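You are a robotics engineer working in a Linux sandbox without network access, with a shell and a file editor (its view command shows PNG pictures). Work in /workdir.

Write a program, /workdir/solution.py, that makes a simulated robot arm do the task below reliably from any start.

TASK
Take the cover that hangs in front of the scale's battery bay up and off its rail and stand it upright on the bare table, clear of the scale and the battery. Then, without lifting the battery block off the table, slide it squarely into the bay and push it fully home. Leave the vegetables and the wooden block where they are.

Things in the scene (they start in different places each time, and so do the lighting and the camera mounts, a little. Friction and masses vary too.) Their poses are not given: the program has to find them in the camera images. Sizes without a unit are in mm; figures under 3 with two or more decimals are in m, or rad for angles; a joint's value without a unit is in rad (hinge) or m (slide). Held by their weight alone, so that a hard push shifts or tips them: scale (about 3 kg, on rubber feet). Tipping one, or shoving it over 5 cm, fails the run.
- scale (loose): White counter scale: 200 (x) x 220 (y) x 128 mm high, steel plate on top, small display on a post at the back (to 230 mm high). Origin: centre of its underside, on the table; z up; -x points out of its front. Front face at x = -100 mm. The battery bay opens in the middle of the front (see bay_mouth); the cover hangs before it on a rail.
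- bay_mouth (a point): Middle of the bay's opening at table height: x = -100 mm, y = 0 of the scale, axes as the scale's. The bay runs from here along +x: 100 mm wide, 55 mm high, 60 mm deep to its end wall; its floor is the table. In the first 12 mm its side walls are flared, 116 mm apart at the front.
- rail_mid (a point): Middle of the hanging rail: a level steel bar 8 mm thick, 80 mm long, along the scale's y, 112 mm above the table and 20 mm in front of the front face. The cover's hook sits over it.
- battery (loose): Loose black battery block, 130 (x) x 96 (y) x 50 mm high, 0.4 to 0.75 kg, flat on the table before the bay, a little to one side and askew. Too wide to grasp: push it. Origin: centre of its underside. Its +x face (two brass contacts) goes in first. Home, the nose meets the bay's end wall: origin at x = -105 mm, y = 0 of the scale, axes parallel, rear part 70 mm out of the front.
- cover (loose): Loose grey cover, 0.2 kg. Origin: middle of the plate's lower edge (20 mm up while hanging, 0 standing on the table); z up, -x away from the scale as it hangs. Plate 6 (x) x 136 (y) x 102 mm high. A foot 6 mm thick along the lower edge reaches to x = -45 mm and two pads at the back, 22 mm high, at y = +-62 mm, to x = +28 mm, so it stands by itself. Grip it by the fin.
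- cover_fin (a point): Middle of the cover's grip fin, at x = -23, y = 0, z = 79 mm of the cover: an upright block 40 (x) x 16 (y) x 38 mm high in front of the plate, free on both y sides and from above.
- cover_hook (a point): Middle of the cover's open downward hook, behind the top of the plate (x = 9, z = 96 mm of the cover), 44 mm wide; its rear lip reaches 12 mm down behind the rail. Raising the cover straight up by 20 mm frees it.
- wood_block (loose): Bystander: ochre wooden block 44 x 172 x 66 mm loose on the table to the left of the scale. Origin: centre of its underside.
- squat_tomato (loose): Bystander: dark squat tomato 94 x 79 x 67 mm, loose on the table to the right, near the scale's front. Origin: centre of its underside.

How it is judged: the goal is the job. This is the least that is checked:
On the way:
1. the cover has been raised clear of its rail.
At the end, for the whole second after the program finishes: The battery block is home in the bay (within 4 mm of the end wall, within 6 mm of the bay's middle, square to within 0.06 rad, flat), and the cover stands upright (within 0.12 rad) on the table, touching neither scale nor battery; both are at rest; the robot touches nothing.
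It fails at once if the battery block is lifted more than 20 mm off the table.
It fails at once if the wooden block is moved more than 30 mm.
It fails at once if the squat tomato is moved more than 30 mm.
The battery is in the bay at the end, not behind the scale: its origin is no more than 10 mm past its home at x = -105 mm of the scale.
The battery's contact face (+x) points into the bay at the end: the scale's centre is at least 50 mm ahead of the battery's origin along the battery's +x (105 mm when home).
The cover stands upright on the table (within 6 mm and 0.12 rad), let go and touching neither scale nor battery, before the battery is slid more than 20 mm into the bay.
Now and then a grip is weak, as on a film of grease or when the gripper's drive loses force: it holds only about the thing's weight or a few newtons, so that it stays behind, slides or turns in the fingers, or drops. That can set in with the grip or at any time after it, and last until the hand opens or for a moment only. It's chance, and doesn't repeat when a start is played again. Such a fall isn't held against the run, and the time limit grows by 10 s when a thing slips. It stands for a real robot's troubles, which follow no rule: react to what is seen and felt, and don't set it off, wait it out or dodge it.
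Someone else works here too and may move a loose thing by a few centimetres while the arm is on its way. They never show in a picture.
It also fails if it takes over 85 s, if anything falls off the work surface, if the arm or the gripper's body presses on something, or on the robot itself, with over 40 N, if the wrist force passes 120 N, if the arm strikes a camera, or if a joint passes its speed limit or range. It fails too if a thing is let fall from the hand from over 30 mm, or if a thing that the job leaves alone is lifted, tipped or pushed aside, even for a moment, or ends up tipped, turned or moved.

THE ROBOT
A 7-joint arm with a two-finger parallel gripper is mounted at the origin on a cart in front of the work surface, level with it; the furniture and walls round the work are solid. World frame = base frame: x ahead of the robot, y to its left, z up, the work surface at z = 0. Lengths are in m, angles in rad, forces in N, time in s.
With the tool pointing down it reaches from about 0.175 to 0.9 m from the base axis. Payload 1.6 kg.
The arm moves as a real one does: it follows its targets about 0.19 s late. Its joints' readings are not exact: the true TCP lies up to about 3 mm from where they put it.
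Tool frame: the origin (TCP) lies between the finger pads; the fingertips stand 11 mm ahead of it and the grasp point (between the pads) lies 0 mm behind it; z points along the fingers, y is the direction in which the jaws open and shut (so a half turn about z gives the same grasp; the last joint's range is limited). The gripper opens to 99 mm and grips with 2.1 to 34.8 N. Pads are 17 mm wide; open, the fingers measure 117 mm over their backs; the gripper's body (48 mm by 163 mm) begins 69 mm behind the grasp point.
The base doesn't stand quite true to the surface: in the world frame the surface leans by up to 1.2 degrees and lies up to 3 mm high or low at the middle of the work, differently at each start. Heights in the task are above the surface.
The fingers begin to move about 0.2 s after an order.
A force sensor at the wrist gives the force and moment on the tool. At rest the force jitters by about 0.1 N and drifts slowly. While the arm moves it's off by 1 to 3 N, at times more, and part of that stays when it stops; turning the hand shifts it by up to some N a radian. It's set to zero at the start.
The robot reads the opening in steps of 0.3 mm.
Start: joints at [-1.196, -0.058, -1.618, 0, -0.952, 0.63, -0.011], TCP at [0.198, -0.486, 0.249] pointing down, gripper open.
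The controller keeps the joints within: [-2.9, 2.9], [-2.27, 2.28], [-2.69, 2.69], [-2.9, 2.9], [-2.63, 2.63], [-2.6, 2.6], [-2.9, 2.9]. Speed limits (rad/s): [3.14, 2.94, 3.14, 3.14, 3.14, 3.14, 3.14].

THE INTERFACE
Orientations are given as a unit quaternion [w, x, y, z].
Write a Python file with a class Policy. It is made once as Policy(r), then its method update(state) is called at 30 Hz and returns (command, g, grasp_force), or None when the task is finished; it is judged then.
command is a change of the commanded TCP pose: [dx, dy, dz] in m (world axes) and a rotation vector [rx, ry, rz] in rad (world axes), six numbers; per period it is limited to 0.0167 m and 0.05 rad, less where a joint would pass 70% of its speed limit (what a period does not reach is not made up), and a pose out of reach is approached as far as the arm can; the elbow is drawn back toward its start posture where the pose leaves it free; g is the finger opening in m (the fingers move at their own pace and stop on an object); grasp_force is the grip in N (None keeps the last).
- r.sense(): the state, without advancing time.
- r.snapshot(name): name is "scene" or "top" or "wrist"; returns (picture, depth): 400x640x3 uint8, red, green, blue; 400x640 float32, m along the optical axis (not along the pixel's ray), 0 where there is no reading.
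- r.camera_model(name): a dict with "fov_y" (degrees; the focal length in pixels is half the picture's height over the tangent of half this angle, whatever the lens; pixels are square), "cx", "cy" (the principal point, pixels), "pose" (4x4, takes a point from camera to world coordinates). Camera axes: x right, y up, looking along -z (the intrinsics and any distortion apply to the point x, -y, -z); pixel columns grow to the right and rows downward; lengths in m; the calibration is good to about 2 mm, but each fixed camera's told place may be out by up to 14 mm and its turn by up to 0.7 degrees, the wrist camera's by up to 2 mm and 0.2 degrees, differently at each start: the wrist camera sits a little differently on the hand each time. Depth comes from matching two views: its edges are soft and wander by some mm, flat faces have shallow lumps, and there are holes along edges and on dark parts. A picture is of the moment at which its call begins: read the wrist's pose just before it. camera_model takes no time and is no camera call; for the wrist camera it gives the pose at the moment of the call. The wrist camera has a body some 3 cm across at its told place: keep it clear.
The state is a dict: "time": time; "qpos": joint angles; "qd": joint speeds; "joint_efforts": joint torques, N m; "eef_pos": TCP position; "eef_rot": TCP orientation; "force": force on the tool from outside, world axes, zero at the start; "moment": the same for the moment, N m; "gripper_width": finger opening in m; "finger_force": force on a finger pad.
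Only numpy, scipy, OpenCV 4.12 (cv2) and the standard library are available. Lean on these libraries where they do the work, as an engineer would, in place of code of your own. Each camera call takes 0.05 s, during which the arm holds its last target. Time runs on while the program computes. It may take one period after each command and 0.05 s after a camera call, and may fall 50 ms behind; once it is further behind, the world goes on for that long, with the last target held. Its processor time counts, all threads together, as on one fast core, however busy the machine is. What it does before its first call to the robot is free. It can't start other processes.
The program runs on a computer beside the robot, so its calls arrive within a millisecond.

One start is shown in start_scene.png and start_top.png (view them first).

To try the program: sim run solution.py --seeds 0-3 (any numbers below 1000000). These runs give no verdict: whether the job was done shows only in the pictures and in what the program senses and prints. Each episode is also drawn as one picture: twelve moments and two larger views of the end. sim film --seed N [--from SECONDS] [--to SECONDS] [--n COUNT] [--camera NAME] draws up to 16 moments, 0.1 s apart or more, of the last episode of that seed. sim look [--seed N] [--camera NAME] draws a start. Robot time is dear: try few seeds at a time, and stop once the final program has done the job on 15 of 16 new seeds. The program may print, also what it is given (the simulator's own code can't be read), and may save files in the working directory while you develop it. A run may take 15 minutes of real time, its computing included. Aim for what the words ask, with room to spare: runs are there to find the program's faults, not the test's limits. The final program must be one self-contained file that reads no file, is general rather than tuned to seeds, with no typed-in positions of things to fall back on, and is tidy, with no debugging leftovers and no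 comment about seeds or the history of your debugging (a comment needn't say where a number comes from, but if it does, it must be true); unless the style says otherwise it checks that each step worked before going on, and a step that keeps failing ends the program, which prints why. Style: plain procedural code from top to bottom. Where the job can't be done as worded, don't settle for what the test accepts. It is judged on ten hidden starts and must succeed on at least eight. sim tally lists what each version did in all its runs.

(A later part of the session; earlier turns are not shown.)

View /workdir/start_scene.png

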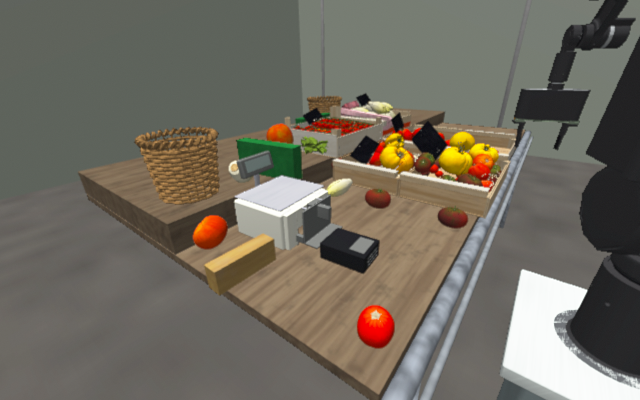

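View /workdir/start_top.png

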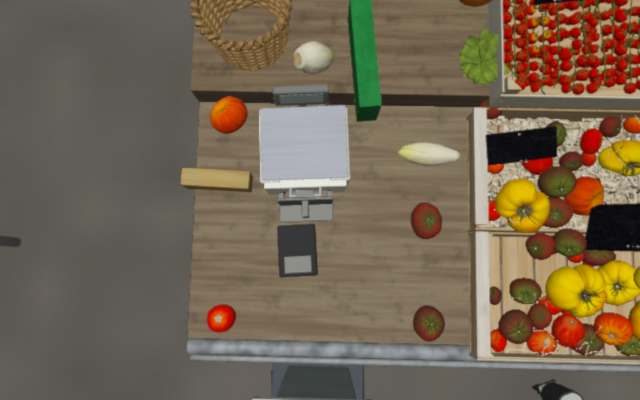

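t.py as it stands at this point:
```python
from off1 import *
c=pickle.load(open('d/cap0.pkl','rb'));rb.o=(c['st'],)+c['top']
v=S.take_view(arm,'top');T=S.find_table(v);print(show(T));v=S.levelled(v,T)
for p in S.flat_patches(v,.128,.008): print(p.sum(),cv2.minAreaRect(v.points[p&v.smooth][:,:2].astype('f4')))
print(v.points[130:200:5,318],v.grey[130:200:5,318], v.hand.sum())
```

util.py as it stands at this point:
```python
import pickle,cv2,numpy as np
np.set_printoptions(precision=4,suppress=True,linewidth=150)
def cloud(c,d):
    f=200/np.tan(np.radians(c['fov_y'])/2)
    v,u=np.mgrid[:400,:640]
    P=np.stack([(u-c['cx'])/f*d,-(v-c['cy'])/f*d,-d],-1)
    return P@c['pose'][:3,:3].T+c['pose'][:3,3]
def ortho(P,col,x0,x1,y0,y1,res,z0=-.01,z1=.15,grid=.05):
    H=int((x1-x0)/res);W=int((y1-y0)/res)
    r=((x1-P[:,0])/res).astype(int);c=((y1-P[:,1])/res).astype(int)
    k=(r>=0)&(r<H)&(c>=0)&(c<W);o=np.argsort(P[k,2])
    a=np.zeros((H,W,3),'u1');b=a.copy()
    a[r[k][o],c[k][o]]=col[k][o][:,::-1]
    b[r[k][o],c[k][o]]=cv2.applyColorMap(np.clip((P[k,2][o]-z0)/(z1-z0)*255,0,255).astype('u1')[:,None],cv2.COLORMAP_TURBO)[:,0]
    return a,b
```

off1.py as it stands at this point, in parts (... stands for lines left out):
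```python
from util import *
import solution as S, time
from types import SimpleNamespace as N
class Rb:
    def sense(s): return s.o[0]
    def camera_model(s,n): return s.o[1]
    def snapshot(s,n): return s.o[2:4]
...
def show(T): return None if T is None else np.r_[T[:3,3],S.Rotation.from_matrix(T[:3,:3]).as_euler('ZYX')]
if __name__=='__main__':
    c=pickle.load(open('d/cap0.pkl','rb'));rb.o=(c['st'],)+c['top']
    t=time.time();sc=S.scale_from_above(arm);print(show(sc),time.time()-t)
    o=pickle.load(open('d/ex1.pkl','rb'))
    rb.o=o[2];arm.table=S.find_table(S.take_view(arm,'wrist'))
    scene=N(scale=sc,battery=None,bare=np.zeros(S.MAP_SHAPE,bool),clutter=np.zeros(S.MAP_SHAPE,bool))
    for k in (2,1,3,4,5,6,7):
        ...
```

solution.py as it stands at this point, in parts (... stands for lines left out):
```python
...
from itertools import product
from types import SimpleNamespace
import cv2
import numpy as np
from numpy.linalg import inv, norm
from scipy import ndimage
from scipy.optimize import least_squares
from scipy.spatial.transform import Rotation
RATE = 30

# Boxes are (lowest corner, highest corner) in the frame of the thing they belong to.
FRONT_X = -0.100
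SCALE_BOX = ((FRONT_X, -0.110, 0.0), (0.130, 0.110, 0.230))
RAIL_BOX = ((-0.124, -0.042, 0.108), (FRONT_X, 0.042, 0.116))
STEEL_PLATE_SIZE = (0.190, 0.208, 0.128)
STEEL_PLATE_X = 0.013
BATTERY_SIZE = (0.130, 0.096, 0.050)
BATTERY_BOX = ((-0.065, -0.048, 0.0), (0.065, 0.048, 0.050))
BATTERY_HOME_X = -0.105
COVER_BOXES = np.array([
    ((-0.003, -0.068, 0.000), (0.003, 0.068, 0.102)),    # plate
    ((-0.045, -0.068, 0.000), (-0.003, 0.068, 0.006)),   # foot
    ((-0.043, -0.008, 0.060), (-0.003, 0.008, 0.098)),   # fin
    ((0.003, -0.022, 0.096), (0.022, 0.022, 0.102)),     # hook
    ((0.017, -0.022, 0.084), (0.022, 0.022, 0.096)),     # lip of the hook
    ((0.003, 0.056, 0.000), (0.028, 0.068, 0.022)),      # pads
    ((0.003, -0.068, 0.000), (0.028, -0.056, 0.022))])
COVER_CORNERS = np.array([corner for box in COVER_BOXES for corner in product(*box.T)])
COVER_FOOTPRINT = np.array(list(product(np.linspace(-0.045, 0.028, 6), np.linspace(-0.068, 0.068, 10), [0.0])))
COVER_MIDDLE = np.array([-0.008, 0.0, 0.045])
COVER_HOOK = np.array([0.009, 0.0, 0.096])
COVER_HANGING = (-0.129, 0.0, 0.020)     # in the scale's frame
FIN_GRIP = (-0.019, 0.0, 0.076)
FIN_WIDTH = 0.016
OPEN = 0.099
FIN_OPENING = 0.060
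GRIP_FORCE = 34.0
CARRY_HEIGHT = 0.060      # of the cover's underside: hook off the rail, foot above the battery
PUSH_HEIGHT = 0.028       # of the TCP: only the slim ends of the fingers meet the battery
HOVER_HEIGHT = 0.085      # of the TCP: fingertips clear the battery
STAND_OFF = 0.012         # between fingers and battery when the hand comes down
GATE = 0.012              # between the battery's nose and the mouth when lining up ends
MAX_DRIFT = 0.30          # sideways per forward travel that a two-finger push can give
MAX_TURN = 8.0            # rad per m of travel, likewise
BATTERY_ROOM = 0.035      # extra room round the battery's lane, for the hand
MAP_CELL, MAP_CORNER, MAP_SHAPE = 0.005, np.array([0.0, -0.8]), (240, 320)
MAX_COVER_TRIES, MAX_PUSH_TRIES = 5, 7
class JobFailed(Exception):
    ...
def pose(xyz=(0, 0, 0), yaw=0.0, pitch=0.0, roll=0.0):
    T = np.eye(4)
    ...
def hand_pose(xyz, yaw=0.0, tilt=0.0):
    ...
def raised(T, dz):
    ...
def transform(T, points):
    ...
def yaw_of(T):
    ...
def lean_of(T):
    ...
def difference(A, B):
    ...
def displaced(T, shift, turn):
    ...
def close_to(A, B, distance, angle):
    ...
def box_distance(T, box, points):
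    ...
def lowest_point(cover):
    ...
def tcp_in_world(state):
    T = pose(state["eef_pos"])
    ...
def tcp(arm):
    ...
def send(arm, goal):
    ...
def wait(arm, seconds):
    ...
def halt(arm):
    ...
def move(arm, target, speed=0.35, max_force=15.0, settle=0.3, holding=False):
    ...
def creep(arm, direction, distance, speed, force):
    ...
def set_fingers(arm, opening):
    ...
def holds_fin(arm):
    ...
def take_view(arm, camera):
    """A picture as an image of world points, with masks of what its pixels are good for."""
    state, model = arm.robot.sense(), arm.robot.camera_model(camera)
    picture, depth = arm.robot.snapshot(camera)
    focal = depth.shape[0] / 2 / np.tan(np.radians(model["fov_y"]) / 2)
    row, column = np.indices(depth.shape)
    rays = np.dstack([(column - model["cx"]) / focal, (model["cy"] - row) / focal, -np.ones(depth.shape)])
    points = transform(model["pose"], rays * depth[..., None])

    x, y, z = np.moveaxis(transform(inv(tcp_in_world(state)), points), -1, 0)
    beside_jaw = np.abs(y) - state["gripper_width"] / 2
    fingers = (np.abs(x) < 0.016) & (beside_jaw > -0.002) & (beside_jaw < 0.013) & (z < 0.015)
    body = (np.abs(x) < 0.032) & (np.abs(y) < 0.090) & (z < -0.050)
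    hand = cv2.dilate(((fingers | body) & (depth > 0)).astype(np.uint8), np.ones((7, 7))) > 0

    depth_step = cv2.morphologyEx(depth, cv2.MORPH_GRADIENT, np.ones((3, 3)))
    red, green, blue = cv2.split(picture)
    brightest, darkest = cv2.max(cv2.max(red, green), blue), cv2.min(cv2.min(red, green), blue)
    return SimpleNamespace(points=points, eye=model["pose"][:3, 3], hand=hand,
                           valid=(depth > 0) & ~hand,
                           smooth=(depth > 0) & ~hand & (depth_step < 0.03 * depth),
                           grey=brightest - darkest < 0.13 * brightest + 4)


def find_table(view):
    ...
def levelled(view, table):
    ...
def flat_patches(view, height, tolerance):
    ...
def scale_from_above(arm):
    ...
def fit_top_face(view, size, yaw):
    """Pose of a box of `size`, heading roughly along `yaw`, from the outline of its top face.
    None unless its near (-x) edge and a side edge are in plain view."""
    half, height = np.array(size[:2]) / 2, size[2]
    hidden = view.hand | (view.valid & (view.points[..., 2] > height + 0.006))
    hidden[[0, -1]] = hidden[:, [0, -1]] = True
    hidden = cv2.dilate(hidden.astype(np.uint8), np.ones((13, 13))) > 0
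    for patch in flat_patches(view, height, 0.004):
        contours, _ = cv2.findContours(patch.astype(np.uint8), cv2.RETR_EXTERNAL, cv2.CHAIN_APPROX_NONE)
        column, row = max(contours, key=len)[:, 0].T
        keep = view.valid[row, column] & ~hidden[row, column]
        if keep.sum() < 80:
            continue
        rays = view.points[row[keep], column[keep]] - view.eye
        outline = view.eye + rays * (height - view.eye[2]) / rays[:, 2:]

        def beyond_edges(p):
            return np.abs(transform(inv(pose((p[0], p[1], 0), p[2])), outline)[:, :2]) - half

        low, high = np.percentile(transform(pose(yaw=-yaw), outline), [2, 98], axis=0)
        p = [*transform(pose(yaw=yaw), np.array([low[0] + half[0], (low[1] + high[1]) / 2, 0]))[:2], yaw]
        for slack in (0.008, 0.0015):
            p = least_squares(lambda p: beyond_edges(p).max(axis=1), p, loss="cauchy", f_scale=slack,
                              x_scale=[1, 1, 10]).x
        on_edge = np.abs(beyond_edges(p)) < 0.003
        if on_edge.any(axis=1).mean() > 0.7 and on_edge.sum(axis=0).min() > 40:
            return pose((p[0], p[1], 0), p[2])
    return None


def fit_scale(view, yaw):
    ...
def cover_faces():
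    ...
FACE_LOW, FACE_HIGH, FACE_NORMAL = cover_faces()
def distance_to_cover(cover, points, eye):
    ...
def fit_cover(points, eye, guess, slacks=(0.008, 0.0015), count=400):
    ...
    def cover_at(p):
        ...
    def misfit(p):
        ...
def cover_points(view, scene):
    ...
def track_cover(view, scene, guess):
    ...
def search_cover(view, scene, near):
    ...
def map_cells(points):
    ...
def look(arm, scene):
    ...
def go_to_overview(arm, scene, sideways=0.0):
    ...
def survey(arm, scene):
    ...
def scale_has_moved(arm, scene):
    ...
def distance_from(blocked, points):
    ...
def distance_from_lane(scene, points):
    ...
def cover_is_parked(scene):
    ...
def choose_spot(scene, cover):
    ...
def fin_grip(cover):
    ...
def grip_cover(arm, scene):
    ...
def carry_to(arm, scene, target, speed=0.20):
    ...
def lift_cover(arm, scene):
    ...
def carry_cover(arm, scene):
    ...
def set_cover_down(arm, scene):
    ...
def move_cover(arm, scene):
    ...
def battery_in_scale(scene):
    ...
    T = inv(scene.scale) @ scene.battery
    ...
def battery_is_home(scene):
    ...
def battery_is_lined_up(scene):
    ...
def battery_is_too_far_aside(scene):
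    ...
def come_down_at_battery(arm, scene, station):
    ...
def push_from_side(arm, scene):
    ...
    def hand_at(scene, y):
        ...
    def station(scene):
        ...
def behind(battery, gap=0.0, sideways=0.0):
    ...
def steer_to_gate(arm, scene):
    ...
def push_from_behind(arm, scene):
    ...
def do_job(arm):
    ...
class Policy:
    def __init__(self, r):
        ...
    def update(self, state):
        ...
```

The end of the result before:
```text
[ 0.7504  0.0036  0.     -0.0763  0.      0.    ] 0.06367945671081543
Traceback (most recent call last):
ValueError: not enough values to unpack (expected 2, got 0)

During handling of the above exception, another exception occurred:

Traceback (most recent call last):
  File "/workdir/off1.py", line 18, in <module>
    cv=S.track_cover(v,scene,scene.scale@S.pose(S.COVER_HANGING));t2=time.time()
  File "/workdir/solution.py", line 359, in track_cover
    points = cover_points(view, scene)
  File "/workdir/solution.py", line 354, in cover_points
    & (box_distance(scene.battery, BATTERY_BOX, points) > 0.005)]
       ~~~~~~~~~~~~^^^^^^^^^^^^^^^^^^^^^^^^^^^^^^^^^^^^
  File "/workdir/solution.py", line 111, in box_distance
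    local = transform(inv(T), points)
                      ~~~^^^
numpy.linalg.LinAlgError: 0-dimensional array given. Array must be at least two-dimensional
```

```bash
cd /workdir; sed -i 's/for k in (2,1,3/for k in (1,2,3/' off1.py; OMP_NUM_THREADS=1 python3 off1.py
```

```text
[ 0.7504  0.0036  0.     -0.0763  0.      0.    ] 0.04659700393676758
Traceback (most recent call last):
ValueError: not enough values to unpack (expected 2, got 0)

During handling of the above exception, another exception occurred:

Traceback (most recent call last):
  File "/workdir/off1.py", line 18, in <module>
    cv=S.track_cover(v,scene,scene.scale@S.pose(S.COVER_HANGING));t2=time.time()
  File "/workdir/solution.py", line 359, in track_cover
    points = cover_points(view, scene)
  File "/workdir/solution.py", line 354, in cover_points
    & (box_distance(scene.battery, BATTERY_BOX, points) > 0.005)]
       ~~~~~~~~~~~~^^^^^^^^^^^^^^^^^^^^^^^^^^^^^^^^^^^^
  File "/workdir/solution.py", line 111, in box_distance
    local = transform(inv(T), points)
                      ~~~^^^
numpy.linalg.LinAlgError: 0-dimensional array given. Array must be at least two-dimensional
```

```bash
cd /workdir; cat > t.py <<'E'
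from off1 import *
o=pickle.load(open('d/ex1.pkl','rb'))
rows=[]
for k in (1,3):
    rb.o=o[k]
    v=S.take_view(arm,'wrist');T=S.find_table(v);print(show(T));v=S.levelled(v,T)
    im=o[k][2][...,::-1].copy();im[v.grey]=(255,0,0);im[v.hand]=(0,0,255)
    im2=o[k][2][...,::-1].copy();im2[~v.smooth]=(0,255,255)
    for p in S.flat_patches(v,.05,.004): im2[p]=(0,255,0);print(cv2.minAreaRect(v.points[p&v.smooth][:,:2].astype('f4')), np.percentile(v.points[p&v.smooth][:,2],[1,50,99]))
    print(o[k][2][160:260:20,330])
    rows.append(np.hstack([im,im2]))
cv2.imwrite('d/v.png',np.vstack(rows))
E
python3 t.py
```

View /workdir/d/v.png

```text
[ 0.      0.      0.004   0.     -0.0019  0.0092]
((0.4998389184474945, -0.00880354642868042), (0.1273031383752823, 0.09189344197511673), 0.6451718807220459) [0.0478 0.0501 0.0521]
[[ 61  60  62]
 [163 164 167]
 [163 165 168]
 [ 63  61  64]
 [151 133 112]]
[ 0.      0.      0.0044  0.     -0.0004  0.0119]
((0.502684473991394, -0.0097348652780056), (0.12735624611377716, 0.09179306030273438), 0.40974992513656616) [0.0481 0.05   0.0516]
[[132 115  95]
 [135 136 139]
 [132 135 136]
 [130 132 134]
 [129 132 135]]
```

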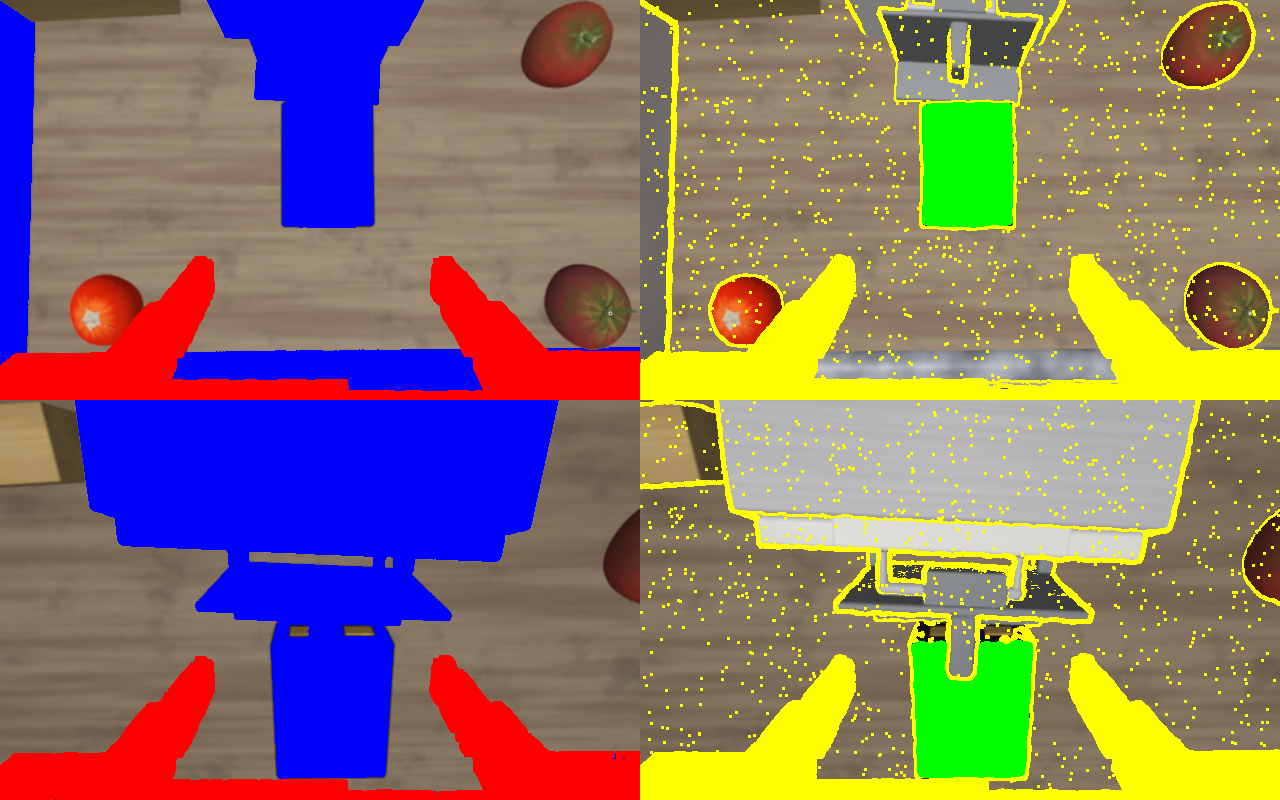

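```bash
cd /workdir; python3 - <<'E'
s=open('solution.py').read()
s=s.replace("""        def beyond_edges(p):
            return np.abs(transform(inv(pose((p[0], p[1], 0), p[2])), outline)[:, :2]) - half
""","""        def beyond_edges(p):
            x, y, heading, edge_loss = p
            return np.abs(transform(inv(pose((x, y, 0), heading)), outline)[:, :2]) - half + edge_loss

        def misfit(p):
            return np.r_[beyond_edges(p).max(axis=1), np.full(10, p[3] - 0.001)]
""")
s=s.replace("/ 2, 0]))[:2], yaw]","/ 2, 0]))[:2], yaw, 0.001]")
s=s.replace("""least_squares(lambda p: beyond_edges(p).max(axis=1), p, loss="cauchy", f_scale=slack,
                              x_scale=[1, 1, 10]).x""","""least_squares(misfit, p, loss="cauchy", f_scale=slack, x_scale=[1, 1, 10, 1]).x""")
s=s.replace("> 0.7 and on_edge.sum(axis=0).min() > 40:","> 0.7 and on_edge.sum(axis=0).min() > 40 and abs(p[3]) < 0.004:")
s=s.replace("        on_edge = np","        print('DBG',p,(np.abs(beyond_edges(p)) < 0.003).any(axis=1).mean())\n        on_edge = np")
open('solution.py','w').write(s)
E
OMP_NUM_THREADS=1 python3 off1.py 2>&1 | head -60; python3 -c "
import cv2,numpy as np
for f in ['start_top.png']+['pics/look_%d.png'%s for s in range(2,8)]:
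    i=cv2.imread(f).astype(float);c=(i.max(2)-i.min(2))/i.max(2).clip(1)
    print(f,np.median(c[140:160,290:320]),np.median(c[300:330,280:380]))
"
```

```text
[ 0.7504  0.0036  0.     -0.0763  0.      0.    ] 0.04335832595825195
DBG [ 0.4995 -0.0087  0.0051  0.0025] 1.0
1 False [ 0.7504  0.0036  0.     -0.0763  0.      0.    ] True [ 0.4995 -0.0087  0.      0.0051  0.      0.    ] 0.028081178665161133 0.026410341262817383
    [-0.1343 -0.0109  0.0208  0.0305 -0.0004 -0.0006] None
DBG [ 0.7536  0.001  -0.047   0.0016] 1.0
DBG [ 0.4997 -0.0093  0.007   0.0023] 1.0
2 True [ 0.7439  0.0016  0.     -0.0459  0.      0.    ] True [ 0.4997 -0.0093  0.      0.007   0.      0.    ] 0.049652099609375 0.027931928634643555
DBG [ 0.7536  0.001  -0.047   0.0016] 1.0
    [-0.1286 -0.0068  0.0204 -0.002   0.0014 -0.0012] [ 0.7536  0.001   0.     -0.047   0.      0.    ]
   s [-0.1286 -0.0072  0.0204 -0.002   0.0014 -0.0012] 0.5336136817932129
DBG [ 0.7576  0.0006 -0.0459  0.0014] 1.0
DBG [ 0.5035 -0.0097  0.0015  0.0025] 1.0
3 True [ 0.7446  0.0012  0.     -0.0459  0.      0.    ] True [ 0.5035 -0.0097  0.      0.0015  0.      0.    ] 0.058287858963012695 0.02543044090270996
DBG [ 0.7576  0.0006 -0.0459  0.0014] 1.0
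    [-0.1276 -0.0079  0.02    0.0014 -0.0089  0.009 ] [ 0.7576  0.0006  0.     -0.0459  0.      0.    ]
   s [-0.1276 -0.0079  0.02    0.0015 -0.009   0.0101] 0.5399959087371826
DBG [ 0.5022 -0.0088  0.0052  0.0022] 1.0
4 False [ 0.7446  0.0012  0.     -0.0459  0.      0.    ] True [ 0.5022 -0.0088  0.      0.0052  0.      0.    ] 0.034886837005615234 0.024016380310058594
    [-0.1282 -0.0069  0.0207  0.0009 -0.0043  0.0025] None
DBG [ 0.5029 -0.0049  0.0024  0.0025] 1.0
5 False [ 0.7446  0.0012  0.     -0.0459  0.      0.    ] True [ 0.5029 -0.0049  0.      0.0024  0.      0.    ] 0.0355830192565918 0.02810978889465332
    [-0.1258 -0.0076  0.0205 -0.0003 -0.0063  0.0002] None
DBG [ 0.5004 -0.0121 -0.0046  0.0022] 1.0
6 False [ 0.7446  0.0012  0.     -0.0459  0.      0.    ] True [ 0.5004 -0.0121  0.     -0.0046  0.      0.    ] 0.0431210994720459 0.029706239700317383
    [-0.1282 -0.0064  0.0206 -0.0079 -0.007   0.0032] None
DBG [ 0.5043 -0.0036  0.0069  0.002 ] 1.0
7 False [ 0.7446  0.0012  0.     -0.0459  0.      0.    ] True [ 0.5043 -0.0036  0.      0.0069  0.      0.    ] 0.03657341003417969 0.024954557418823242
    [-0.1261 -0.0066  0.0206  0.0012 -0.0069  0.0063] None
start_top.png 0.06382978723404255 0.2803030303030303
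pics/look_2.png 0.016304347826086956 0.2803030303030303
pics/look_3.png 0.03260869565217391 0.2753623188405797
pics/look_4.png 0.05357142857142857 0.26785714285714285
pics/look_5.png 0.06976744186046512 0.24786324786324787
pics/look_6.png 0.04093567251461988 0.26495726495726496
pics/look_7.png 0.01875 0.2857142857142857
```

```bash
cd /workdir; python3 - <<'E'
s=open('solution.py').read()
s=s.replace("        print('DBG',p,(np.abs(beyond_edges(p)) < 0.003).any(axis=1).mean())\n","")
s=s.replace("STEEL_PLATE_X = 0.013","STEEL_PLATE_X = 0.010\nEDGE_LOSS = 0.002         # how far inside its true edges a face usually ends in a depth picture")
s=s.replace("p[3] - 0.001)","p[3] - EDGE_LOSS)").replace("yaw, 0.001]","yaw, EDGE_LOSS]").replace("abs(p[3]) < 0.004","abs(p[3] - EDGE_LOSS) < 0.003")
s=s.replace("0.13 * brightest + 4","0.14 * brightest + 4")
open('solution.py','w').write(s)
E
cat > hook.py <<'E'

# ======== dev instrumentation
import pickle as _pk, os as _os
np.set_printoptions(precision=4,suppress=True,linewidth=200)
_views=[]; _trace=[]
def _show(T): return 'None' if T is None else '[%.1f %.1f %.1f | %.3f %.3f %.3f]'%(*(1000*T[:3,3]),*Rotation.from_matrix(T[:3,:3]).as_euler('ZYX'))
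_A=[None]
def _t(): return '%5.1f'%_A[0].state['time']
def _wrap(name):
    f=globals()[name]
    def g(*a,**k):
        if VERB: print(_t(),'>',name)
        if name in INJECT: INJECT[name](a[0])
        r=yield from f(*a,**k)
        if name=='survey': s=a[1];print(_t(),'SURVEY scale',_show(s.scale),'bat',_show(inv(s.scale)@s.battery),'cover',_show(inv(s.scale)@s.cover))
        elif r is False: print(_t(),'<',name,r,'w',a[0].state['gripper_width'])
        return r
    globals()[name]=g
for _n in 'survey grip_cover lift_cover carry_cover set_cover_down push_from_side push_from_behind steer_to_gate'.split(): _wrap(_n)
_move,_creep,_look,_track,_search=move,creep,look,track_cover,search_cover
def move(arm,*a,**k):
    f=arm.state['force'].copy();r=yield from _move(arm,*a,**k)
    if not r: print(_t(),'  move stopped',_show(tcp(arm)),'target',_show(a[0]),arm.state['force']-f)
    return r
def creep(arm,*a,**k):
    p=tcp(arm);r=yield from _creep(arm,*a,**k);print(_t(),'  creep',r,1000*(tcp(arm)-p)[:3,3],'of',a[1]);return r
def look(arm,s):
    v=_look(arm,s)
    if VERB: print(_t(),'  look',int(v.shows_scale),int(v.shows_battery),'bat',_show(None if s.battery is None else inv(s.scale)@s.battery),'tcp',_show(inv(s.scale)@tcp(arm)@pose(pitch=np.pi)))
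    return v
def track_cover(v,s,g):
    c=_track(v,s,g)
    if VERB or c is None or not close_to(c,g,.005,.05): print(_t(),'  cover',_show(None if c is None else inv(s.scale)@c),'guess',_show(inv(s.scale)@g))
    return c
def search_cover(v,s,g):
    c=_search(v,s,g);print(_t(),'  search',_show(None if c is None else inv(s.scale)@c));return c
class _R:
    def __init__(s,r): s.r=r
    def sense(s): s.st=s.r.sense();return s.st
    def camera_model(s,n): s.m=s.r.camera_model(n);return s.m
    def snapshot(s,n):
        o=s.r.snapshot(n);_views.append((s.st,s.m,*o,n,_A[0].table));return o
_P=Policy
class Policy(_P):
    def __init__(s,r):
        _P.__init__(s,_R(r));_A[0]=s.arm;s.key='%.4f'%r.camera_model('top')['pose'][0,3];print('key',s.key)
    def update(s,st):
        c=_P.update(s,st);_trace.append(np.r_[st['time'],st['eef_pos'],st['force'],st['gripper_width'],st['finger_force'],s.arm.goal[:3,3],st['qpos']])
        if c is None: _pk.dump((_views,np.array(_trace)),open('/workdir/d/run_%s.pkl'%s.key,'wb'))
        else: c=FAULT(c,st)
        return c
E
cat > mk.sh <<'E'
#!/bin/bash
# mk.sh VERB [faultfile]
( cat solution.py; echo "VERB=$1; INJECT={}; FAULT=lambda c,st:c"; [ -n "$2" ] && cat $2; cat hook.py ) > dev.py
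E
chmod +x mk.sh; ./mk.sh 1; time sim run dev.py --seeds 0
```

```text
seed 0: ran (43.59 s, 0.11 s of it while the program computed)
  peaks (forces smoothed over 0.04 s; joint_speed as a share of its limit): {'wrist_N': 12.81, 'joint_speed': 0.55}
  printed:
    key 0.5094
      3.4 > survey
      4.0   look 1 1 bat [-243.5 -21.7 0.0 | 0.046 0.000 0.000] tcp [-263.7 6.2 270.0 | -0.020 -0.351 -0.000]
      4.0   cover [-128.5 -9.6 20.5 | 0.004 -0.004 -0.002] guess [-129.0 0.0 20.0 | -0.000 0.000 0.000]
      4.0 SURVEY scale [744.7 1.6 0.0 | -0.045 0.000 0.000] bat [-243.5 -21.7 0.0 | 0.046 0.000 0.000] cover [-128.5 -9.6 20.5 | 0.004 -0.004 -0.002]
      4.0 > grip_cover
      5.3   look 1 1 bat [-242.3 -22.1 0.0 | 0.047 0.000 0.000] tcp [-151.8 -9.4 150.8 | 0.004 -0.004 -0.002]
      5.3   cover [-130.5 -7.9 19.1 | -0.001 -0.005 0.003] guess [-131.0 -9.4 20.5 | 0.004 -0.004 -0.002]
      6.5   look 0 0 bat [-242.3 -22.1 0.0 | 0.047 0.000 0.000] tcp [-149.6 -8.3 95.7 | -0.001 -0.005 0.003]
      6.5   cover [-130.6 -8.0 18.7 | 0.000 -0.003 0.003] guess [-130.5 -7.9 19.1 | -0.001 -0.005 0.003]
      7.1 > lift_cover
      8.0   move stopped [597.2 -0.2 127.9 | 3.094 0.006 3.138] target [597.2 -0.1 136.6 | 3.094 0.005 3.138] [ 0.4772 -0.5303 -1.6146]
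      8.0 < lift_cover False w 0.000311
    the cover did not come up
      9.2 > survey
     10.5   look 1 1 bat [-243.2 -22.5 0.0 | 0.051 0.000 0.000] tcp [-262.0 -1.1 268.8 | -0.001 -0.347 -0.000]
     10.5   cover [-128.6 -8.4 19.9 | 0.003 -0.012 0.003] guess [-127.9 -8.7 51.8 | -0.002 -0.005 0.004]
     10.5 SURVEY scale [744.6 2.2 0.0 | -0.045 0.000 0.000] bat [-243.2 -22.5 0.0 | 0.051 0.000 0.000] cover [-128.6 -8.4 19.9 | 0.003 -0.012 0.003]
     10.5 > grip_cover
     11.8   look 1 1 bat [-242.0 -22.0 0.0 | 0.049 0.000 0.000] tcp [-153.2 -7.9 149.6 | 0.004 -0.011 0.002]
     11.8   cover [-130.1 -8.2 19.4 | -0.000 -0.018 -0.001] guess [-131.1 -7.6 19.9 | 0.004 -0.012 0.003]
     13.0   look 0 0 bat [-242.0 -22.0 0.0 | 0.049 0.000 0.000] tcp [-150.3 -8.2 95.6 | -0.000 -0.019 -0.001]
     13.0   cover [-130.5 -7.9 18.7 | -0.002 -0.013 -0.000] guess [-130.1 -8.2 19.4 | -0.000 -0.018 -0.001]
     13.6 > lift_cover
     14.5   look 1 0 bat [-242.0 -21.3 0.0 | 0.046 0.000 0.000] tcp [-150.2 -7.7 136.3 | -0.003 -0.020 -0.001]
     14.5   cover [-130.3 -7.8 59.9 | -0.004 -0.015 0.003] guess [-129.9 -7.7 60.5 | -0.003 -0.019 -0.001]
     14.5 > carry_cover
     15.8   look 1 1 bat [-242.3 -22.3 0.0 | 0.050 0.000 0.000] tcp [-155.1 109.5 136.6 | 0.004 -0.005 -0.005]
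     15.8   cover [-136.5 109.1 60.1 | 0.004 -0.000 0.001] guess [-136.4 109.2 59.9 | 0.003 0.000 -0.000]
     16.9   look 0 0 bat [-242.3 -22.3 0.0 | 0.050 0.000 0.000] tcp [-179.9 196.2 88.9 | 0.004 -0.005 -0.006]
     16.9   cover [-161.1 195.8 12.2 | 0.003 -0.002 -0.003] guess [-161.3 195.6 12.4 | 0.004 -0.000 -0.000]
     16.9 > set_cover_down
     18.3   creep True [ -0.038    0.8722 -13.0449] of 0.014895398438535688
     19.5 > survey
     21.2   look 1 1 bat [-243.3 -21.6 0.0 | 0.046 0.000 0.000] tcp [-261.4 3.5 268.8 | -0.001 -0.347 -0.001]
     21.2   cover [-159.9 198.9 -0.1 | 0.004 0.003 0.002] guess [-157.3 198.6 0.3 | 0.001 -0.002 -0.003]
     21.2 SURVEY scale [744.6 1.7 0.0 | -0.045 0.000 0.000] bat [-243.3 -21.6 0.0 | 0.046 0.000 0.000] cover [-159.9 198.9 -0.1 | 0.004 0.003 0.002]
     21.2 > push_from_side
     23.4   look 0 1 bat [-243.1 -23.1 0.0 | 0.049 0.000 0.000] tcp [-243.5 -93.3 85.2 | 1.567 -0.201 -0.000]
     26.2 > survey
     29.2   look 0 1 bat [-241.5 -0.8 0.0 | 0.001 0.000 0.000] tcp [-265.5 -0.3 269.1 | 0.000 -0.348 -0.000]
     30.2   look 1 1 bat [-241.7 -1.3 0.0 | -0.003 0.000 0.000] tcp [-265.6 67.8 270.1 | -0.001 -0.350 -0.000]
     30.2   cover [-159.9 198.4 0.0 | 0.005 0.002 0.001] guess [-160.5 197.5 -0.1 | 0.004 0.003 0.002]
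     30.2 SURVEY scale [745.3 3.1 0.0 | -0.045 0.000 0.000] bat [-241.7 -1.3 0.0 | -0.003 0.000 0.000] cover [-159.9 198.4 0.0 | 0.005 0.002 0.001]
     30.2 > push_from_behind
     31.6   look 0 1 bat [-241.3 -1.2 0.0 | 0.001 0.000 0.000] tcp [-326.3 -0.9 85.9 | -0.003 -0.002 -0.000]
     32.8 > steer_to_gate
     32.8   look 0 1 bat [-241.4 -1.1 0.0 | 0.001 0.000 0.000] tcp [-326.1 -1.6 28.6 | 0.000 -0.001 -0.000]
     34.2   look 0 1 bat [-211.8 -0.4 0.0 | 0.000 0.000 0.000] tcp [-284.8 -0.1 28.0 | -0.000 -0.000 -0.000]
     35.3   look 0 1 bat [-182.2 -0.1 0.0 | -0.000 0.000 0.000] tcp [-255.2 0.2 27.8 | -0.000 -0.000 -0.000]
     35.8   look 0 1 bat [-176.3 -0.1 0.0 | 0.001 0.000 0.000] tcp [-249.3 0.2 28.1 | -0.000 0.000 -0.000]
     39.9   creep True [ 6.5268 -0.3413  0.1539] of 0.014
     40.1 > survey
     42.1   look 1 1 bat [-107.4 0.5 0.0 | -0.009 0.000 0.000] tcp [-264.0 0.2 268.2 | 0.001 -0.346 -0.000]
     42.1   cover [-160.1 198.6 -0.1 | 0.004 0.003 0.002] guess [-159.5 199.2 0.0 | 0.007 0.002 0.001]
     42.1 SURVEY scale [744.4 2.0 0.0 | -0.046 0.000 0.000] bat [-107.4 0.5 0.0 | -0.009 0.000 0.000] cover [-160.1 198.6 -0.1 | 0.004 0.003 0.002]
    done: the cover stands on the table and the battery is home
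seed 0 drawn, picture: /workdir/pics/film_3_0.png
1 run

real	0m50.144s
user	0m0.024s
sys	0m0.012s
```

View /workdir/pics/film_3_0.png

```bash
cd /workdir; python3 -c "
from util import *
V,T=pickle.load(open('d/run_0.5094.pkl','rb'))
for a,b in((6.4,8.2),(17.6,18.5),(35.8,40.1)):
    print(T[(T[:,0]>a)&(T[:,0]<b)][::2,:12])
W=[v for v in V if v[4]=='wrist'];print([round(v[0]['time'],1) for v in W])
im=[cv2.resize(v[2][...,::-1],None,fx=.6,fy=.6) for v in W];im+=[im[0]*0]*(-len(im)%4)
cv2.imwrite('d/v.png',np.vstack([np.hstack(im[i:i+4]) for i in range(0,len(im),4)]))
"
```

View /workdir/d/v.png

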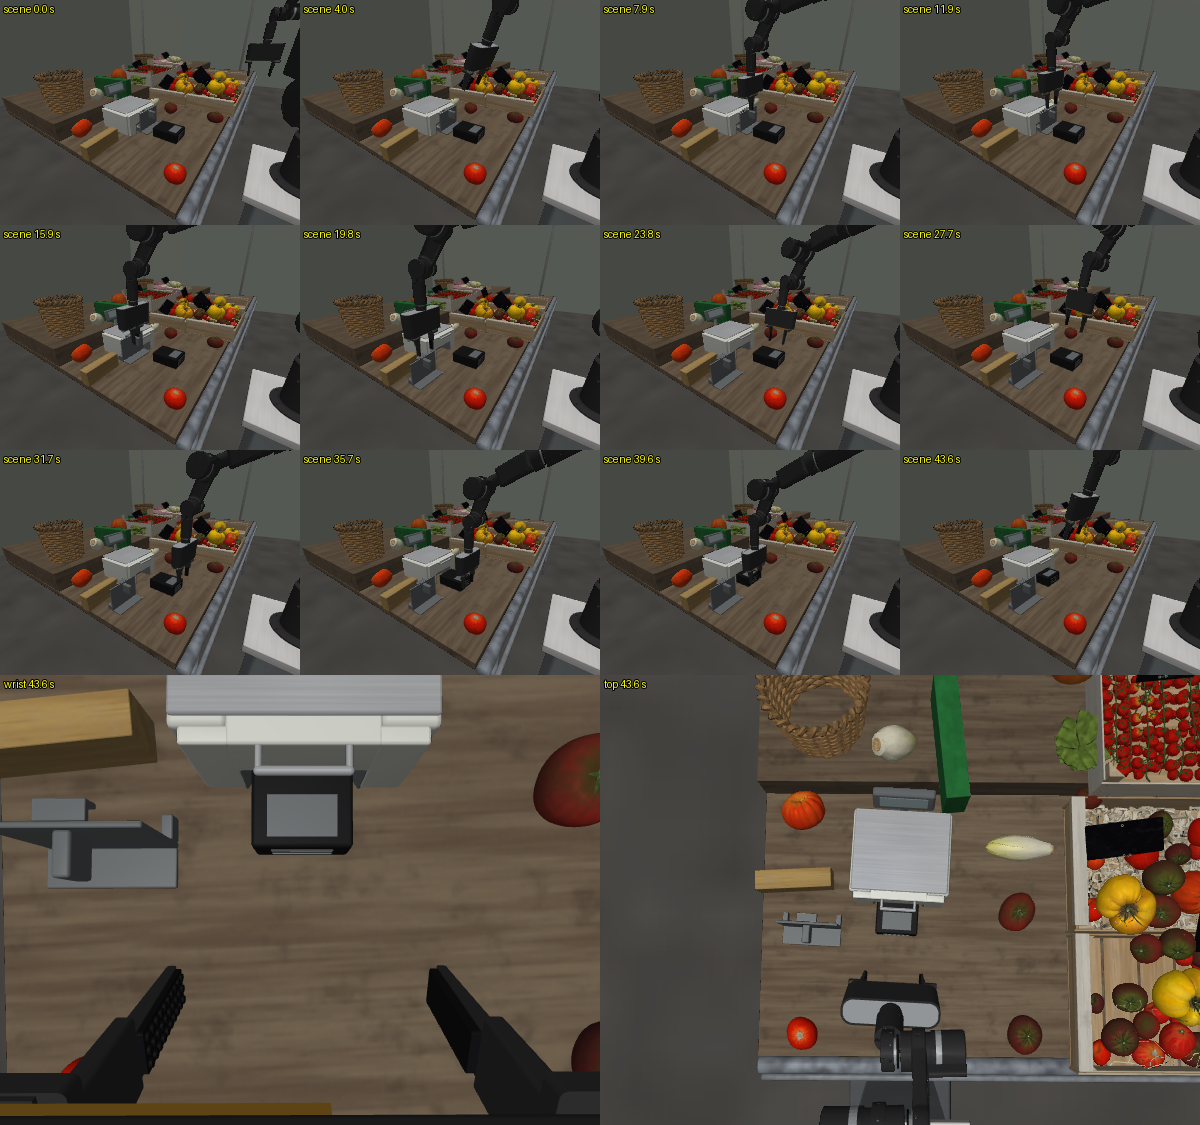

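```text
[[ 6.4167  0.597  -0.0011  0.1007 -7.0295 -2.565  -0.1603  0.06    0.      0.597  -0.0009  0.1001]
 [ 6.5333  0.5973 -0.0011  0.1007 -6.9672 -2.74    0.1674  0.06    0.      0.597  -0.0009  0.1001]
 [ 6.6     0.5972 -0.0011  0.1006 -6.9431 -2.716   0.0686  0.06    0.      0.597  -0.0009  0.1001]
 [ 6.6667  0.5972 -0.0011  0.1006 -6.9038 -2.7193 -0.0165  0.06    0.      0.597  -0.0009  0.1001]
 [ 6.7333  0.5972 -0.0011  0.1005 -6.8543 -2.6526  0.1699  0.0569  0.      0.597  -0.0009  0.1001]
 [ 6.8     0.5972 -0.001   0.1005 -6.9881 -2.5651  0.1548  0.0432  0.      0.597  -0.0009  0.1001]
 [ 6.8667  0.5972 -0.0011  0.1004 -7.0036 -2.5612  0.0474  0.0264  0.      0.597  -0.0009  0.1001]
 [ 6.9333  0.5971 -0.001   0.1003 -7.4099 -2.8112  0.9504  0.0159 33.9992  0.597  -0.0009  0.1001]
 [ 7.      0.5971 -0.001   0.1003 -7.5727 -2.3034  1.2338  0.0159 33.9993  0.597  -0.0009  0.1001]
 [ 7.0667  0.5971 -0.001   0.1003 -7.5482 -2.5026  1.242   0.0159 33.9994  0.597  -0.0009  0.1001]
 [ 7.1333  0.5971 -0.001   0.1003 -7.5163 -2.4501  0.9893  0.0159 18.5698  0.597  -0.0009  0.1015]
 [ 7.2     0.5971 -0.001   0.1003 -7.3078 -2.3733  1.2388  0.0159 13.7895  0.597  -0.001   0.1053]
 [ 7.2667  0.5971 -0.001   0.1003 -6.8826 -2.4397  0.0152  0.0159 13.5541  0.597  -0.0011  0.1109]
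 [ 7.3333  0.5964 -0.001   0.101  -6.6544 -2.7651 -1.7981  0.0159 13.5406  0.597  -0.0011  0.1174]
 [ 7.4     0.5957 -0.001   0.1038 -7.1025 -2.5105 -1.3106  0.0159 13.5398  0.597  -0.0012  0.1243]
 [ 7.4667  0.5959 -0.0011  0.1091 -7.2788 -2.4167 -1.8351  0.0159 13.5399  0.5971 -0.0013  0.1309]
 [ 7.5333  0.5966 -0.0011  0.1158 -6.7622 -2.3484 -1.6015  0.0159 13.5397  0.5971 -0.0013  0.1364]
 [ 7.6     0.5972 -0.0012  0.1231 -6.875  -2.6059 -1.7976  0.0159 13.538   0.5971 -0.0014  0.1402]
 [ 7.6667  0.5976 -0.0013  0.1298 -7.3859 -2.6764 -1.7796  0.0152 13.4957  0.5971 -0.0014  0.1416]
 [ 7.7333  0.598  -0.0013  0.1355 -7.1433 -2.0524  0.2465  0.0047  0.      0.5978 -0.0013  0.1329]
 [ 7.8     0.5986 -0.0014  0.139  -6.3137 -2.2809  0.8189  0.0012  0.      0.5978 -0.0013  0.1329]
 [ 7.8667  0.5985 -0.0014  0.1384 -6.6723 -2.6085  0.6011  0.0003  0.      0.5978 -0.0013  0.1329]
 [ 7.9333  0.5979 -0.0014  0.1359 -6.8587 -1.9798  0.0447  0.0003  0.      0.5978 -0.0013  0.1329]
 [ 8.      0.5972 -0.0014  0.1336 -7.3143 -2.7854 -0.16    0.0003  0.      0.5978 -0.0013  0.1329]
 [ 8.0667  0.5971 -0.0013  0.1326 -7.0354 -2.4587 -0.1058  0.0003  0.      0.5978 -0.0013  0.1329]
 [ 8.1333  0.5973 -0.0014  0.1324 -6.8308 -2.6895 -0.1136  0.0003  0.      0.5978 -0.0013  0.1329]]
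[[17.6333  0.5772  0.2084  0.0872 -7.0793 -2.5523 -2.5008  0.0159 33.9926  0.5771  0.2086  0.084 ]
 [17.7     0.5772  0.2084  0.0863 -7.4245 -2.797  -2.1739  0.0159 33.9927  0.5771  0.2086  0.083 ]
 [17.7667  0.5772  0.2084  0.0853 -7.403  -2.6771 -2.2523  0.0159 33.9925  0.5771  0.2086  0.082 ]
 [17.8333  0.5772  0.2084  0.0843 -7.1567 -2.425  -2.0103  0.0159 33.9925  0.5771  0.2086  0.081 ]
 [17.9     0.5772  0.2084  0.0832 -7.0194 -2.3208 -2.1582  0.0159 33.9929  0.5771  0.2086  0.08  ]
 [17.9667  0.5773  0.2085  0.0828 -9.375  -5.1692 11.5177  0.0159 34.0433  0.5772  0.2084  0.0829]
 [18.0333  0.5773  0.2085  0.0828 -9.4424 -4.7329  9.7679  0.0159 34.0426  0.5772  0.2084  0.0829]
 [18.1     0.5774  0.2085  0.0828 -8.0689 -3.6578  3.9855  0.0159 34.0382  0.5772  0.2084  0.0829]
 [18.1667  0.5774  0.2085  0.0828 -7.9687 -3.0333  3.1081  0.0159 34.0347  0.5772  0.2084  0.0829]
 [18.2333  0.5774  0.2085  0.0828 -7.9827 -3.2827  3.0405  0.0159 34.0347  0.5772  0.2084  0.0829]
 [18.3     0.5774  0.2085  0.0828 -7.7785 -3.0818  2.8055  0.0159 34.0335  0.5772  0.2084  0.0829]
 [18.3667  0.5774  0.2085  0.0828 -8.029  -3.0744  2.7448  0.0159 34.0329  0.5772  0.2084  0.0829]
 [18.4333  0.5774  0.2085  0.0829 -8.0791 -2.9546  2.4826  0.0159 34.0308  0.5772  0.2084  0.0829]]
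[[ 35.8333   0.4962   0.0141   0.0333  -9.5941  -2.5157   2.6647   0.0659   1.2291   0.4964   0.0142   0.0331]
 [ 36.       0.4962   0.0141   0.0332  -9.7803  -2.6234   2.8671   0.0659   1.2871   0.4968   0.0142   0.0331]
 [ 36.0667   0.4962   0.0141   0.0333  -9.7022  -2.524    2.6522   0.0659   1.3369   0.4977   0.0142   0.0331]
 [ 36.1333   0.4964   0.0141   0.0333  -9.6056  -2.8386   1.4335   0.0659   1.1023   0.4989   0.0141   0.0331]
 [ 36.2      0.497    0.0141   0.0332  -9.4276  -2.8101   1.3951   0.0659   1.0855   0.5005   0.014    0.0331]
 [ 36.2667   0.4978   0.0141   0.0333  -9.562   -2.6222   1.314    0.0659   1.0896   0.5025   0.014    0.0331]
 [ 36.3333   0.499    0.014    0.0332  -9.4701  -2.6918   1.5451   0.0659   1.1274   0.5047   0.0139   0.0331]
 [ 36.4      0.5006   0.014    0.0332  -9.5012  -2.2362   1.4209   0.0659   1.1545   0.5071   0.0137   0.0331]
 [ 36.4667   0.5024   0.0139   0.0332  -9.573   -2.5746   2.0056   0.0659   1.1961   0.5098   0.0136   0.0331]
 [ 36.5333   0.5046   0.0138   0.0332  -8.8327  -2.8233   2.2353   0.0659   1.2282   0.5127   0.0135   0.0331]
 [ 36.6      0.507    0.0137   0.0332  -9.4459  -2.1679   2.4115   0.0659   1.2553   0.5158   0.0134   0.0331]
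 [ 36.6667   0.5096   0.0136   0.0332  -9.7106  -2.6312   2.3943   0.0659   1.2802   0.5189   0.0132   0.0331]
 [ 36.7333   0.5124   0.0134   0.0332  -9.8929  -2.3905   2.6885   0.0659   1.3008   0.5222   0.0131   0.0331]
 [ 36.8      0.5154   0.0133   0.0332  -9.692   -2.5939   3.0357   0.0659   1.3174   0.5255   0.0129   0.0331]
 [ 36.8667   0.5185   0.0132   0.0332 -10.0132  -2.8161   3.3181   0.0659   1.3359   0.5289   0.0128   0.0331]
 [ 36.9333   0.5217   0.013    0.0332  -9.5144  -1.8412   2.9513   0.0659   1.3424   0.5323   0.0127   0.0331]
 [ 37.       0.525    0.0129   0.0332  -9.1174  -2.6788   2.9472   0.0659   1.2774   0.5356   0.0125   0.0331]
 [ 37.0667   0.5283   0.0127   0.0331  -9.413   -2.9532   2.6523   0.0659   1.2585   0.5389   0.0124   0.0331]
 [ 37.1333   0.5316   0.0126   0.0331  -9.6673  -2.9789   2.6287   0.0659   1.2678   0.542    0.0122   0.0331]
 [ 37.2      0.5349   0.0125   0.0331  -9.3325  -3.3994   2.5124   0.0659   1.2348   0.5451   0.0121   0.0331]
 [ 37.2667   0.5381   0.0123   0.0331  -9.1929  -2.8753   2.8512   0.0659   1.2175   0.5479   0.012    0.0331]
 [ 37.3333   0.5413   0.0122   0.0331  -9.1419  -2.5203   2.572    0.0659   1.2047   0.5506   0.0119   0.0331]
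 [ 37.4      0.5443   0.0121   0.0331  -9.0978  -2.7866   2.2849   0.0659   1.1805   0.5531   0.0117   0.0331]
 [ 37.4667   0.5472   0.0119   0.0331  -9.4481  -2.6565   1.6748   0.0659   1.1604   0.5553   0.0117   0.0331]
 [ 37.5333   0.5499   0.0118   0.0331  -9.2935  -2.9537   1.6338   0.0659   1.1398   0.5572   0.0116   0.0331]
 [ 37.6      0.5524   0.0117   0.0331  -9.3867  -2.6473   1.3306   0.0659   1.1197   0.5588   0.0115   0.0331]
 [ 37.6667   0.5546   0.0116   0.033   -9.2084  -2.9059   1.8472   0.0659   1.0998   0.5601   0.0114   0.0331]
 [ 37.7333   0.5565   0.0115   0.033   -9.1056  -2.7252   1.8427   0.0659   1.0785   0.5609   0.0114   0.0331]
 [ 37.8      0.5582   0.0115   0.033   -9.2972  -2.556    1.4963   0.0659   1.0586   0.5614   0.0114   0.0331]
 [ 37.8667   0.5595   0.0114   0.033   -9.3792  -2.6841   1.5161   0.0659   1.0381   0.5615   0.0114   0.0331]
 [ 37.9333   0.5604   0.0114   0.033   -9.2218  -2.678    1.383    0.0659   1.0196   0.5615   0.0114   0.0331]
 [ 38.       0.5609   0.0113   0.033   -8.8574  -2.4533   0.8591   0.0659   0.9901   0.5615   0.0114   0.0331]
 [ 38.0667   0.5611   0.0113   0.033   -9.0086  -2.4062   0.3637   0.0659   0.9266   0.5615   0.0114   0.0331]
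 [ 38.1333   0.5612   0.0113   0.0331  -8.9305  -2.6213  -0.2301   0.0659   0.8482   0.5615   0.0114   0.0331]
 [ 38.2      0.5613   0.0113   0.0331  -8.5903  -2.6451  -0.5194   0.0659   0.7828   0.562    0.0114   0.0331]
 [ 38.2667   0.5614   0.0113   0.0331  -8.4669  -2.5643  -1.2584   0.0659   0.7299   0.5625   0.0113   0.0331]
 [ 38.3333   0.5616   0.0113   0.0331  -8.1607  -2.5661  -1.5952   0.0659   0.6799   0.5631   0.0113   0.0331]
 [ 38.4      0.5621   0.0113   0.0331  -8.4948  -2.8221  -1.2455   0.0659   0.6911   0.5636   0.0113   0.0331]
 [ 38.4667   0.5626   0.0112   0.0331  -8.3497  -2.6484  -1.3307   0.0659   0.6793   0.5641   0.0113   0.0331]
 [ 38.5333   0.563    0.0112   0.0331  -8.3741  -2.4907  -1.0588   0.0659   0.6993   0.5646   0.0112   0.0331]
 [ 38.6      0.5635   0.0112   0.0331  -8.5735  -2.5091  -1.3993   0.0659   0.7126   0.5652   0.0112   0.0331]
 [ 38.6667   0.564    0.0112   0.0331  -8.5405  -2.4765  -1.4394   0.0659   0.7117   0.5657   0.0112   0.0331]
 [ 38.7333   0.5644   0.0111   0.0331  -8.4542  -2.306   -1.2341   0.0659   0.7239   0.5662   0.0112   0.0331]
 [ 38.8      0.565    0.0111   0.0331  -8.1509  -2.5443  -1.4556   0.0659   0.6843   0.5668   0.0111   0.0331]
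 [ 38.8667   0.5655   0.0111   0.0331  -8.4327  -2.5147  -1.4512   0.0659   0.6712   0.5673   0.0111   0.0331]
 [ 38.9333   0.5661   0.0111   0.0331  -8.2133  -2.4845  -1.6907   0.0659   0.6677   0.5678   0.0111   0.0331]
 [ 39.       0.5666   0.011    0.0331  -8.397   -2.5038  -1.4067   0.0659   0.6758   0.5684   0.0111   0.0331]
 [ 39.0667   0.5672   0.011    0.0331  -8.3948  -2.3109  -1.3704   0.0659   0.6775   0.5689   0.0111   0.0331]
 [ 39.1333   0.5677   0.011    0.0331  -8.5006  -2.2153  -1.557    0.0659   0.6745   0.5694   0.011    0.0331]
 [ 39.2      0.5679   0.011    0.0332 -10.5218  -1.8759   0.2244   0.0659   1.6652   0.57     0.011    0.0331]
 [ 39.2667   0.5679   0.011    0.0332 -12.2066  -1.9813   1.9253   0.0659   2.5419   0.5705   0.011    0.0331]
 [ 39.3333   0.5679   0.011    0.0332 -13.4854  -1.5236   3.2812   0.0659   3.1836   0.571    0.011    0.0331]
 [ 39.4      0.5679   0.011    0.0332 -14.4772  -1.6532   4.3348   0.0659   3.725    0.5716   0.0109   0.0331]
 [ 39.4667   0.5679   0.011    0.0332 -15.5816  -1.3971   5.2858   0.0659   4.2657   0.5721   0.0109   0.0331]
 [ 39.5333   0.5679   0.011    0.0332 -16.5931  -1.3074   6.255    0.0659   4.8054   0.5726   0.0109   0.0331]
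 [ 39.6      0.5679   0.011    0.0332 -17.5968  -0.9868   7.3645   0.0659   5.3435   0.5679   0.011    0.0332]
 [ 39.6667   0.5678   0.011    0.0332 -16.7354  -1.1929   7.3405   0.0659   4.9081   0.5679   0.011    0.0332]
 [ 39.7333   0.5678   0.011    0.0332 -14.2594  -1.2396   3.7732   0.0659   3.6534   0.5679   0.011    0.0332]
 [ 39.8      0.5678   0.011    0.0332 -12.3066  -1.1484   1.6562   0.0659   2.5887   0.5679   0.011    0.0332]
 [ 39.8667   0.5678   0.011    0.0332 -11.4218  -1.2392   0.8382   0.0659   2.1697   0.5679   0.011    0.0332]
 [ 39.9333   0.5678   0.011    0.0332 -11.4259  -1.1122   1.554    0.0659   2.252    0.5655   0.0111   0.0332]
 [ 40.       0.5678   0.011    0.0332 -11.2772  -1.0047   1.5706   0.0659   2.18     0.5606   0.0113   0.0333]
 [ 40.0667   0.5678   0.011    0.0332  -8.8651  -1.2232   0.4662   0.0659   0.9029   0.5565   0.0115   0.0333]]
[3.4, 4.0, 5.3, 6.5, 10.5, 11.8, 13.0, 14.5, 15.8, 16.9, 21.2, 23.4, 29.2, 30.2, 31.6, 32.8, 34.2, 35.3, 35.8, 42.1]
```

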